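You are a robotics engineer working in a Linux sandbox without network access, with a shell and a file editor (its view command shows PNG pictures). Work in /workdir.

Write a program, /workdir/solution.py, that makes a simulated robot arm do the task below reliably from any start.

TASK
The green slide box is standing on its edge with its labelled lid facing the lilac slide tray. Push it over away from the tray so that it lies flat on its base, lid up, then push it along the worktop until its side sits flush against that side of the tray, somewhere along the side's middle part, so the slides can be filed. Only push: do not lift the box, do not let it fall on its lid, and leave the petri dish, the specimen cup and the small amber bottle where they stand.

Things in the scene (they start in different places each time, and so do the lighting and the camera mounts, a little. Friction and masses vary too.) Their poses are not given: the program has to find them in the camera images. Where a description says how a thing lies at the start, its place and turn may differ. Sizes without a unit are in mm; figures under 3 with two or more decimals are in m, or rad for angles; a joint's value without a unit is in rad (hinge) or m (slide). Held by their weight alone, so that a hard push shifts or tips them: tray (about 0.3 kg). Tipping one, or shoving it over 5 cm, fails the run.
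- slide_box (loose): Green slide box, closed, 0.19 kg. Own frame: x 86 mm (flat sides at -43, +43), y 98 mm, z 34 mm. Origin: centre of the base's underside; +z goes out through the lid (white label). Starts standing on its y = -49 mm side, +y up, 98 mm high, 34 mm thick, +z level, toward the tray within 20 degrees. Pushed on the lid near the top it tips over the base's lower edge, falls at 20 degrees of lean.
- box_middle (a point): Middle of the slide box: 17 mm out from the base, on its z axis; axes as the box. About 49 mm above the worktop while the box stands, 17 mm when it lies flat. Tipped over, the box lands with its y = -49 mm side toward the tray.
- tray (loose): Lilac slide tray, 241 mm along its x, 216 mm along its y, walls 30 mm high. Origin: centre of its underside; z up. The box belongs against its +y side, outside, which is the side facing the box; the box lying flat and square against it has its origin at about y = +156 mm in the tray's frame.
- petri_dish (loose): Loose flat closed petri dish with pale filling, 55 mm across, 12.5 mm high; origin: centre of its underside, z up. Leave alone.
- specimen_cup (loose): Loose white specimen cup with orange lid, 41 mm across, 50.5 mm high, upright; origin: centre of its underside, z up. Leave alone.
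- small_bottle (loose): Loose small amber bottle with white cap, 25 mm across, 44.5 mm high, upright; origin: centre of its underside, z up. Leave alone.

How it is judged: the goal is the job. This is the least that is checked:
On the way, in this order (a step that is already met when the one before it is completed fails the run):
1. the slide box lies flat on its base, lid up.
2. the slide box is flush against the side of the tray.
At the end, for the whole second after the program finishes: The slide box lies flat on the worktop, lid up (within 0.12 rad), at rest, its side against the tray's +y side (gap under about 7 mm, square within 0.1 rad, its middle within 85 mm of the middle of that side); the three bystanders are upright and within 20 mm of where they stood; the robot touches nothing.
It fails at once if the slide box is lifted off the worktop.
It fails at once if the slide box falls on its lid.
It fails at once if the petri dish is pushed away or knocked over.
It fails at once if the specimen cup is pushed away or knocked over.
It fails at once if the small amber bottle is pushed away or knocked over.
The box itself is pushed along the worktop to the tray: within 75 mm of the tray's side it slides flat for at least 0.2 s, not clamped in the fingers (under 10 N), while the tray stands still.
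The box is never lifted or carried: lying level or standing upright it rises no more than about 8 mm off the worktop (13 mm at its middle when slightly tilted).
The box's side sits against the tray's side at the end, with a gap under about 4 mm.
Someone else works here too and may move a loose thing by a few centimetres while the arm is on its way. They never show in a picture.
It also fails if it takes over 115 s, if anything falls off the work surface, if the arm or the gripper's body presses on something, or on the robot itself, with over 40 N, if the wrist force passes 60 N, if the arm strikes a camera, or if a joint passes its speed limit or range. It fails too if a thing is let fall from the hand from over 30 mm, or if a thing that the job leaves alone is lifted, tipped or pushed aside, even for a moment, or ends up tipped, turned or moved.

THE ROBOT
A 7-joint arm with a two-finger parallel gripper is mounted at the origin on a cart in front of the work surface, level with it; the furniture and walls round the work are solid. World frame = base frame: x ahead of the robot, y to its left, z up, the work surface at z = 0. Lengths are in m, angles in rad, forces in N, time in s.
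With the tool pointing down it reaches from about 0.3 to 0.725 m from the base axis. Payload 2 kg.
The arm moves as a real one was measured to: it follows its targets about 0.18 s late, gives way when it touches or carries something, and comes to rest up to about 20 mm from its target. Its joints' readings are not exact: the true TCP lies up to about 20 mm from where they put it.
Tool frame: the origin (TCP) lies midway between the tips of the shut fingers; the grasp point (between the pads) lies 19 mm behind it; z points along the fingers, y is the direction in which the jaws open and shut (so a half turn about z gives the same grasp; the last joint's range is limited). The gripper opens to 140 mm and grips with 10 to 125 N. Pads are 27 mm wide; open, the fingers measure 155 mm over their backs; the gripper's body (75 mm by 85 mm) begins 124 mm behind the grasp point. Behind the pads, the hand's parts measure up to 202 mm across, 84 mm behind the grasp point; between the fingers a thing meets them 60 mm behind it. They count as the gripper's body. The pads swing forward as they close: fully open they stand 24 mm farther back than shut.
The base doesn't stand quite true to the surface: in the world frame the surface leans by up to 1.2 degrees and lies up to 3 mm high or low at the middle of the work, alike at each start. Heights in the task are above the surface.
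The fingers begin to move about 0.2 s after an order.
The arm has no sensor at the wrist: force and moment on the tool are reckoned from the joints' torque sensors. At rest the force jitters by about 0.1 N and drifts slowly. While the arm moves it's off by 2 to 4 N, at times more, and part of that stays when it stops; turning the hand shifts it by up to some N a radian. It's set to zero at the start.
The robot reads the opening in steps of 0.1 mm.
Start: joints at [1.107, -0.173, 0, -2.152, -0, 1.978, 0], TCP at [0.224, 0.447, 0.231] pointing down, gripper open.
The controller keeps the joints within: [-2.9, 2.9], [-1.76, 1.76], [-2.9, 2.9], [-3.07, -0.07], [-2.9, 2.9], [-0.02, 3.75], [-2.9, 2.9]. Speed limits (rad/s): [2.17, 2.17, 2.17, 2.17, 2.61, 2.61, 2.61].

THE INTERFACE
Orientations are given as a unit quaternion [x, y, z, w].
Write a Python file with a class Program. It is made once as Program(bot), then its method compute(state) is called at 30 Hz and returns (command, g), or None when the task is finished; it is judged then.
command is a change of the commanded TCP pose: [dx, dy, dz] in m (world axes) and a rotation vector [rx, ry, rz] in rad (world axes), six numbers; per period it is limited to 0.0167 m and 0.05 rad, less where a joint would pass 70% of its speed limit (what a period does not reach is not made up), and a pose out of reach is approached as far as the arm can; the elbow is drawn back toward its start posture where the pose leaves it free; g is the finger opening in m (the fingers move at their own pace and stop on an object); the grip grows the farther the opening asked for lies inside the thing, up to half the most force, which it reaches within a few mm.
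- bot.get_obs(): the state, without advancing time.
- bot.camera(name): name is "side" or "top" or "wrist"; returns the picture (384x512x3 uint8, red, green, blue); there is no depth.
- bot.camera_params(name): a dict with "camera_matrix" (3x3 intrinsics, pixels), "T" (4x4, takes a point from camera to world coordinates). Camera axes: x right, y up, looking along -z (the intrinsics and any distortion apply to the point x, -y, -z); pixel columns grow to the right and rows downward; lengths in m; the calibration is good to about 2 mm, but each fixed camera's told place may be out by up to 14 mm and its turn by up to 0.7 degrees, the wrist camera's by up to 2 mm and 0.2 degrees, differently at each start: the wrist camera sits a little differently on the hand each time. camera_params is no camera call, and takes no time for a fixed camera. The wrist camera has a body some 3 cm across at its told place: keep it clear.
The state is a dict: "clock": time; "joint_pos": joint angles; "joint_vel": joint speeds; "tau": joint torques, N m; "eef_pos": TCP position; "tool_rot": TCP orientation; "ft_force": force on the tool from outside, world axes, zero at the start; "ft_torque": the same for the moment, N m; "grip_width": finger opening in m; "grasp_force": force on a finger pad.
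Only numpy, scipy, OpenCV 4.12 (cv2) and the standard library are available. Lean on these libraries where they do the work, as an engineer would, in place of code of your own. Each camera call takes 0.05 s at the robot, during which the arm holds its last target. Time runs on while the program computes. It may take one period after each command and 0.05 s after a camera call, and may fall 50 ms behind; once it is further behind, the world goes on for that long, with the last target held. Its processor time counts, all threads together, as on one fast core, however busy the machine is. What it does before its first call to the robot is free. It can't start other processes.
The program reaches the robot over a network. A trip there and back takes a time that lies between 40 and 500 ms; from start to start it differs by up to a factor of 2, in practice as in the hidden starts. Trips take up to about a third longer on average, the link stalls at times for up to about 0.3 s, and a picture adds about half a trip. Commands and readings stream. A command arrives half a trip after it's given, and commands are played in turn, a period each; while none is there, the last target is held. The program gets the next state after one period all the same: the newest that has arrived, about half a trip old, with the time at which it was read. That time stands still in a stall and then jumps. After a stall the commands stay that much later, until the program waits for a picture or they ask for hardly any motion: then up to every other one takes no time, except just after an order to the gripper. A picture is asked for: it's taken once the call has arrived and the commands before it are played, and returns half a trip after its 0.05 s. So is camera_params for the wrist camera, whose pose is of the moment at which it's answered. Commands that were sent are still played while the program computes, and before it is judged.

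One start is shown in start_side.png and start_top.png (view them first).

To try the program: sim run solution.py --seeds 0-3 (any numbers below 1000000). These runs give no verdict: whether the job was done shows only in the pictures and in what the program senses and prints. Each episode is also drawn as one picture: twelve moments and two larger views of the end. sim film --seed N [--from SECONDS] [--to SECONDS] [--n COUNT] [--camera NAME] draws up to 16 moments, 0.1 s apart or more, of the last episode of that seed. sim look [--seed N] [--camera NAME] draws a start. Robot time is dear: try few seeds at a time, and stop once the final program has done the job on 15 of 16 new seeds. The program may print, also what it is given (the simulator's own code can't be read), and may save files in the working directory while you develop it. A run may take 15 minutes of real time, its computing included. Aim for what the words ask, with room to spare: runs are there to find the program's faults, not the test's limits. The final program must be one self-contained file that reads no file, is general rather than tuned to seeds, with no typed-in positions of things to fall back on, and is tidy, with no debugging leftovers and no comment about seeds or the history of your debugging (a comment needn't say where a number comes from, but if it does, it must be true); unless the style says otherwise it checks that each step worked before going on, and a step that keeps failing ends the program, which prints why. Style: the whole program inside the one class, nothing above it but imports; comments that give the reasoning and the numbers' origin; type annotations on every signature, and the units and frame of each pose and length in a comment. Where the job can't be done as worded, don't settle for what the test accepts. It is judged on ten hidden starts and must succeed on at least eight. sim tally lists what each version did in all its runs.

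View /workdir/start_side.png

View /workdir/start_top.png

```bash
cd /workdir; ls -la; sim --help; sim run --help; sim look --help; sim film --help; nproc; python3 -V
```

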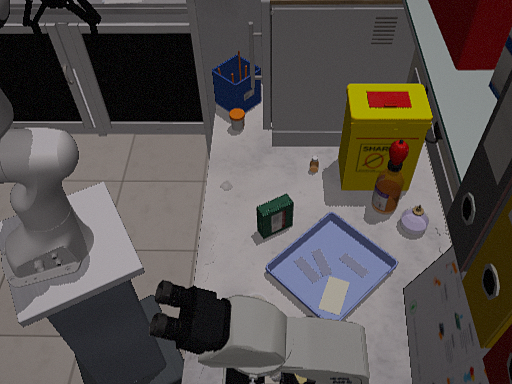

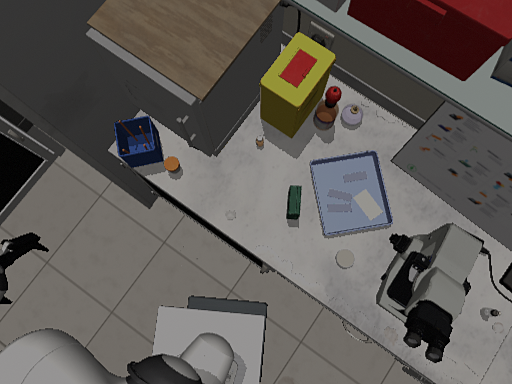

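```text
total 600
drwxr-xr-x  3 agent agent   4096 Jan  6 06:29 .
drwxr-xr-x 23 root  root    4096 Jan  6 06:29 ..
drwxr-xr-x  2 agent agent   4096 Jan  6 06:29 pics
-rw-r--r--  1 agent agent 332573 Jan  1  1970 start_side.png
-rw-r--r--  1 agent agent 265024 Jan  1  1970 start_top.png
usage: sim [-h] {run,look,film,tally} ...

positional arguments:
  {run,look,film,tally}

options:
  -h, --help            show this help message and exit
usage: sim run [-h] [--seeds SEEDS] [--film] program

positional arguments:
  program

options:
  -h, --help     show this help message and exit
  --seeds SEEDS
  --film
usage: sim look [-h] [--seed SEED] [--camera CAMERA]

options:
  -h, --help       show this help message and exit
  --seed SEED
  --camera CAMERA
usage: sim film [-h] [--seed SEED] [--from START] [--to STOP] [--n N]
                [--camera CAMERA]

options:
  -h, --help       show this help message and exit
  --seed SEED
  --from START
  --to STOP
  --n N
  --camera CAMERA
4
Python 3.13.15
```

```bash
cd /workdir; for s in 0 1 2 3 4 5; do sim look --seed $s --camera top; sim look --seed $s --camera side; done; sim look --seed 0 --camera wrist; ls -la pics; python3 -c "import cv2, scipy, numpy; print(cv2.__version__, scipy.__version__, numpy.__version__)"; pip list 2>/dev/null
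```

```text
picture: /workdir/pics/look_1.png
picture: /workdir/pics/look_2.png
picture: /workdir/pics/look_3.png
picture: /workdir/pics/look_4.png
picture: /workdir/pics/look_5.png
picture: /workdir/pics/look_6.png
picture: /workdir/pics/look_7.png
picture: /workdir/pics/look_8.png
picture: /workdir/pics/look_9.png
picture: /workdir/pics/look_10.png
picture: /workdir/pics/look_11.png
picture: /workdir/pics/look_12.png
picture: /workdir/pics/look_13.png
total 3888
drwxr-xr-x 2 agent agent   4096 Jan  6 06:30 .
drwxr-xr-x 3 agent agent   4096 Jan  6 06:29 ..
-rw-r--r-- 1 agent agent 266337 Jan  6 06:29 look_1.png
-rw-r--r-- 1 agent agent 333958 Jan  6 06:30 look_10.png
-rw-r--r-- 1 agent agent 272911 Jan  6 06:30 look_11.png
-rw-r--r-- 1 agent agent 338659 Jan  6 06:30 look_12.png
-rw-r--r-- 1 agent agent 318079 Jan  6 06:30 look_13.png
-rw-r--r-- 1 agent agent 332118 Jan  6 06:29 look_2.png
-rw-r--r-- 1 agent agent 264433 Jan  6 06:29 look_3.png
-rw-r--r-- 1 agent agent 333881 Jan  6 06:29 look_4.png
-rw-r--r-- 1 agent agent 273570 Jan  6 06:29 look_5.png
-rw-r--r-- 1 agent agent 336825 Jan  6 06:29 look_6.png
-rw-r--r-- 1 agent agent 269289 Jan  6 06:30 look_7.png
-rw-r--r-- 1 agent agent 336175 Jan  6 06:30 look_8.png
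-rw-r--r-- 1 agent agent 267710 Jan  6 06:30 look_9.png
4.12.0 1.16.1 2.3.5
```

```bash
cd /workdir; mkdir -p dev; python3 -c "
import cv2,numpy as np
for nm,o in (('top',1),('side',2)):
    im=[cv2.imread(f'pics/look_{o+2*i}.png') for i in range(6)]
    cv2.imwrite(f'dev/m_{nm}.png',np.vstack([np.hstack(im[:3]),np.hstack(im[3:])]))
"
```

View /workdir/dev/m_top.png

View /workdir/dev/m_side.png

View /workdir/pics/look_13.png

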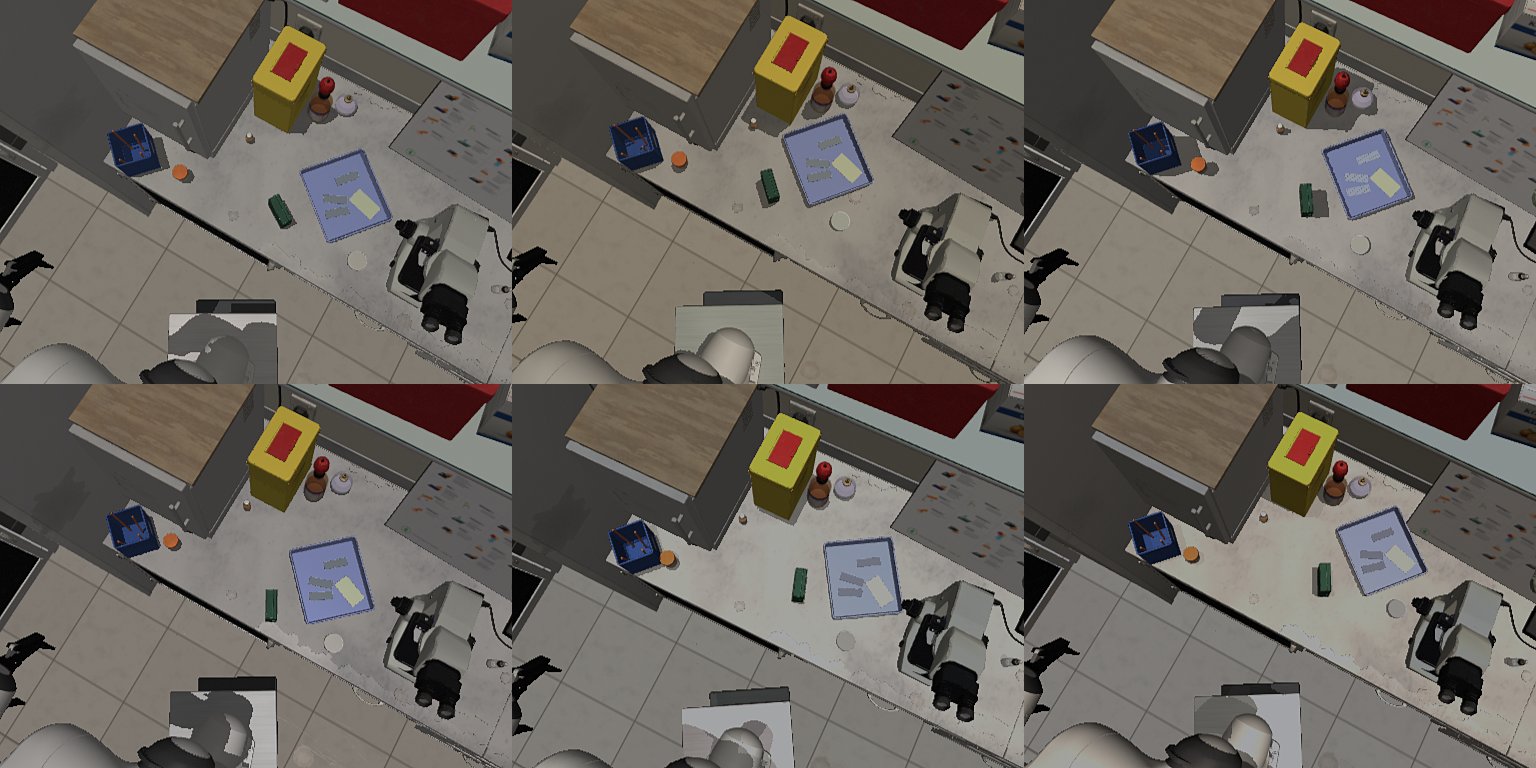

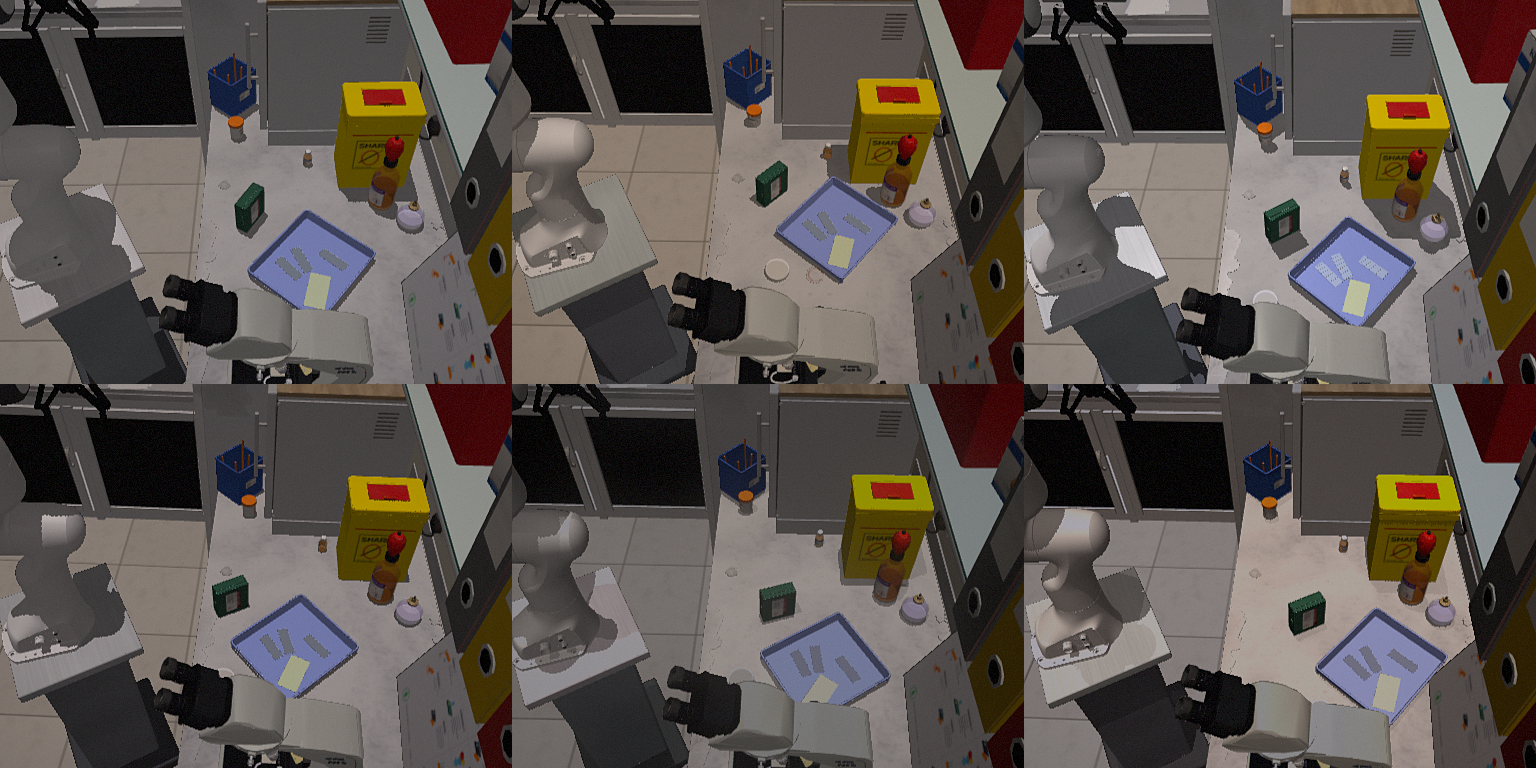

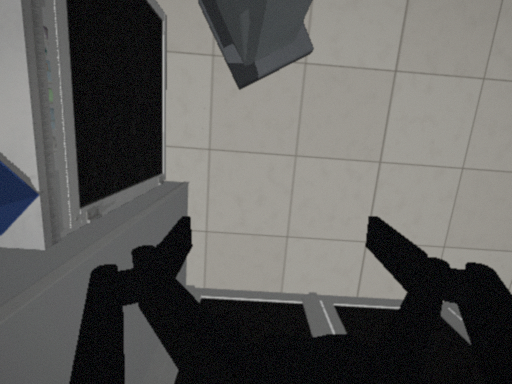

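```bash
cd /workdir; cat > dev/p0.py <<'E'
import numpy as np, pickle, cv2
class Program:
    def __init__(s,bot):
        s.bot=bot; s.n=0
        np.set_printoptions(precision=4,suppress=True)
        d={}
        print(bot.get_obs())
        for c in ('top','side','wrist'):
            p=bot.camera_params(c); print(c,p)
            d[c]=(bot.camera(c),p); print(bot.get_obs()['clock'])
        d['obs']=bot.get_obs()
        pickle.dump(d,open('/workdir/dev/p0.pkl','wb'))
    def compute(s,st):
        s.n+=1
        print(st['clock'],st['eef_pos'],st['ft_force'])
        if s.n>5: return None
        return np.zeros(6),0.14
E
sim run dev/p0.py --seeds 0; ls dev pics
```

```text
seed 0: ran (3.4 s)
  peaks (forces smoothed over 0.04 s; joint_speed as a share of its limit): {'wrist_N': 0.03, 'joint_speed': 0.0}
  printed:
    {'clock': 0.0, 'joint_pos': array([ 1.107 , -0.1687,  0.    , -2.1512, -0.    ,  1.9785,  0.    ]), 'joint_vel': array([-0.0035, -0.0014, -0.0029, -0.0005,  0.0016,  0.0051,  0.0004]), 'tau': array([ -0.0761, -26.6153,  -0.2892,  24.1258,   0.6468,   2.5896,
            -0.0284]), 'eef_pos': array([0.2236, 0.447 , 0.2291]), 'tool_rot': array([ 0.8507,  0.5257, -0.0017,  0.0011]), 'ft_force': array([0., 0., 0.]), 'ft_torque': array([-0.0014, -0.0009, -0.0021]), 'grasp_force': 0.0, 'grip_width': 0.139932}
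    top {'camera_matrix': array([[449.413 ,   0.    , 260.6141],
           [  0.    , 449.413 , 189.804 ],
           [  0.    ,   0.    ,   1.    ]]), 'T': array([[-0.0099,  0.9781, -0.2077,  0.237 ],
           [-0.9999, -0.0118, -0.008 , -0.1242],
           [-0.0103,  0.2076,  0.9782,  1.3787],
           [ 0.    ,  0.    ,  0.    ,  1.    ]])}
    0.3333
    side {'camera_matrix': array([[503.1296,   0.    , 261.4144],
           [  0.    , 503.1296, 189.1733],
           [  0.    ,   0.    ,   1.    ]]), 'T': array([[ 0.8648,  0.3945, -0.3105,  0.0818],
           [-0.5013,  0.6452, -0.5765, -0.8921],
           [-0.0271,  0.6542,  0.7558,  1.0457],
           [ 0.    ,  0.    ,  0.    ,  1.    ]])}
    0.8583
    wrist {'camera_matrix': array([[266.2782,   0.    , 256.5264],
           [  0.    , 266.2782, 191.5119],
           [  0.    ,   0.    ,   1.    ]]), 'T': array([[-0.8946, -0.4338, -0.1072,  0.2033],
           [ 0.4468, -0.8684, -0.2149,  0.368 ],
           [ 0.0001, -0.2401,  0.9707,  0.4529],
           [ 0.    ,  0.    ,  0.    ,  1.    ]])}
    1.6417
    1.6417 [0.2236 0.447  0.2291] [ 0.1708 -0.2242  0.0656]
    1.6833 [0.2236 0.447  0.2291] [ 0.0958 -0.1059  0.0281]
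    1.7167 [0.2236 0.447  0.2291] [ 0.1744 -0.1376  0.0396]
    1.75 [0.2236 0.447  0.2291] [ 0.2211 -0.1384 -0.0735]
    1.7833 [0.2236 0.447  0.2291] [ 0.0423 -0.1557 -0.0194]
    1.7833 [0.2236 0.447  0.2291] [ 0.0423 -0.1557 -0.0194]
seed 0 drawn, picture: /workdir/pics/film_1_0.png
1 run
dev:
m_side.png
m_top.png
p0.pkl
p0.py

pics:
film_1_0.png
look_1.png
look_10.png
look_11.png
look_12.png
look_13.png
look_2.png
look_3.png
look_4.png
look_5.png
look_6.png
look_7.png
look_8.png
look_9.png
```

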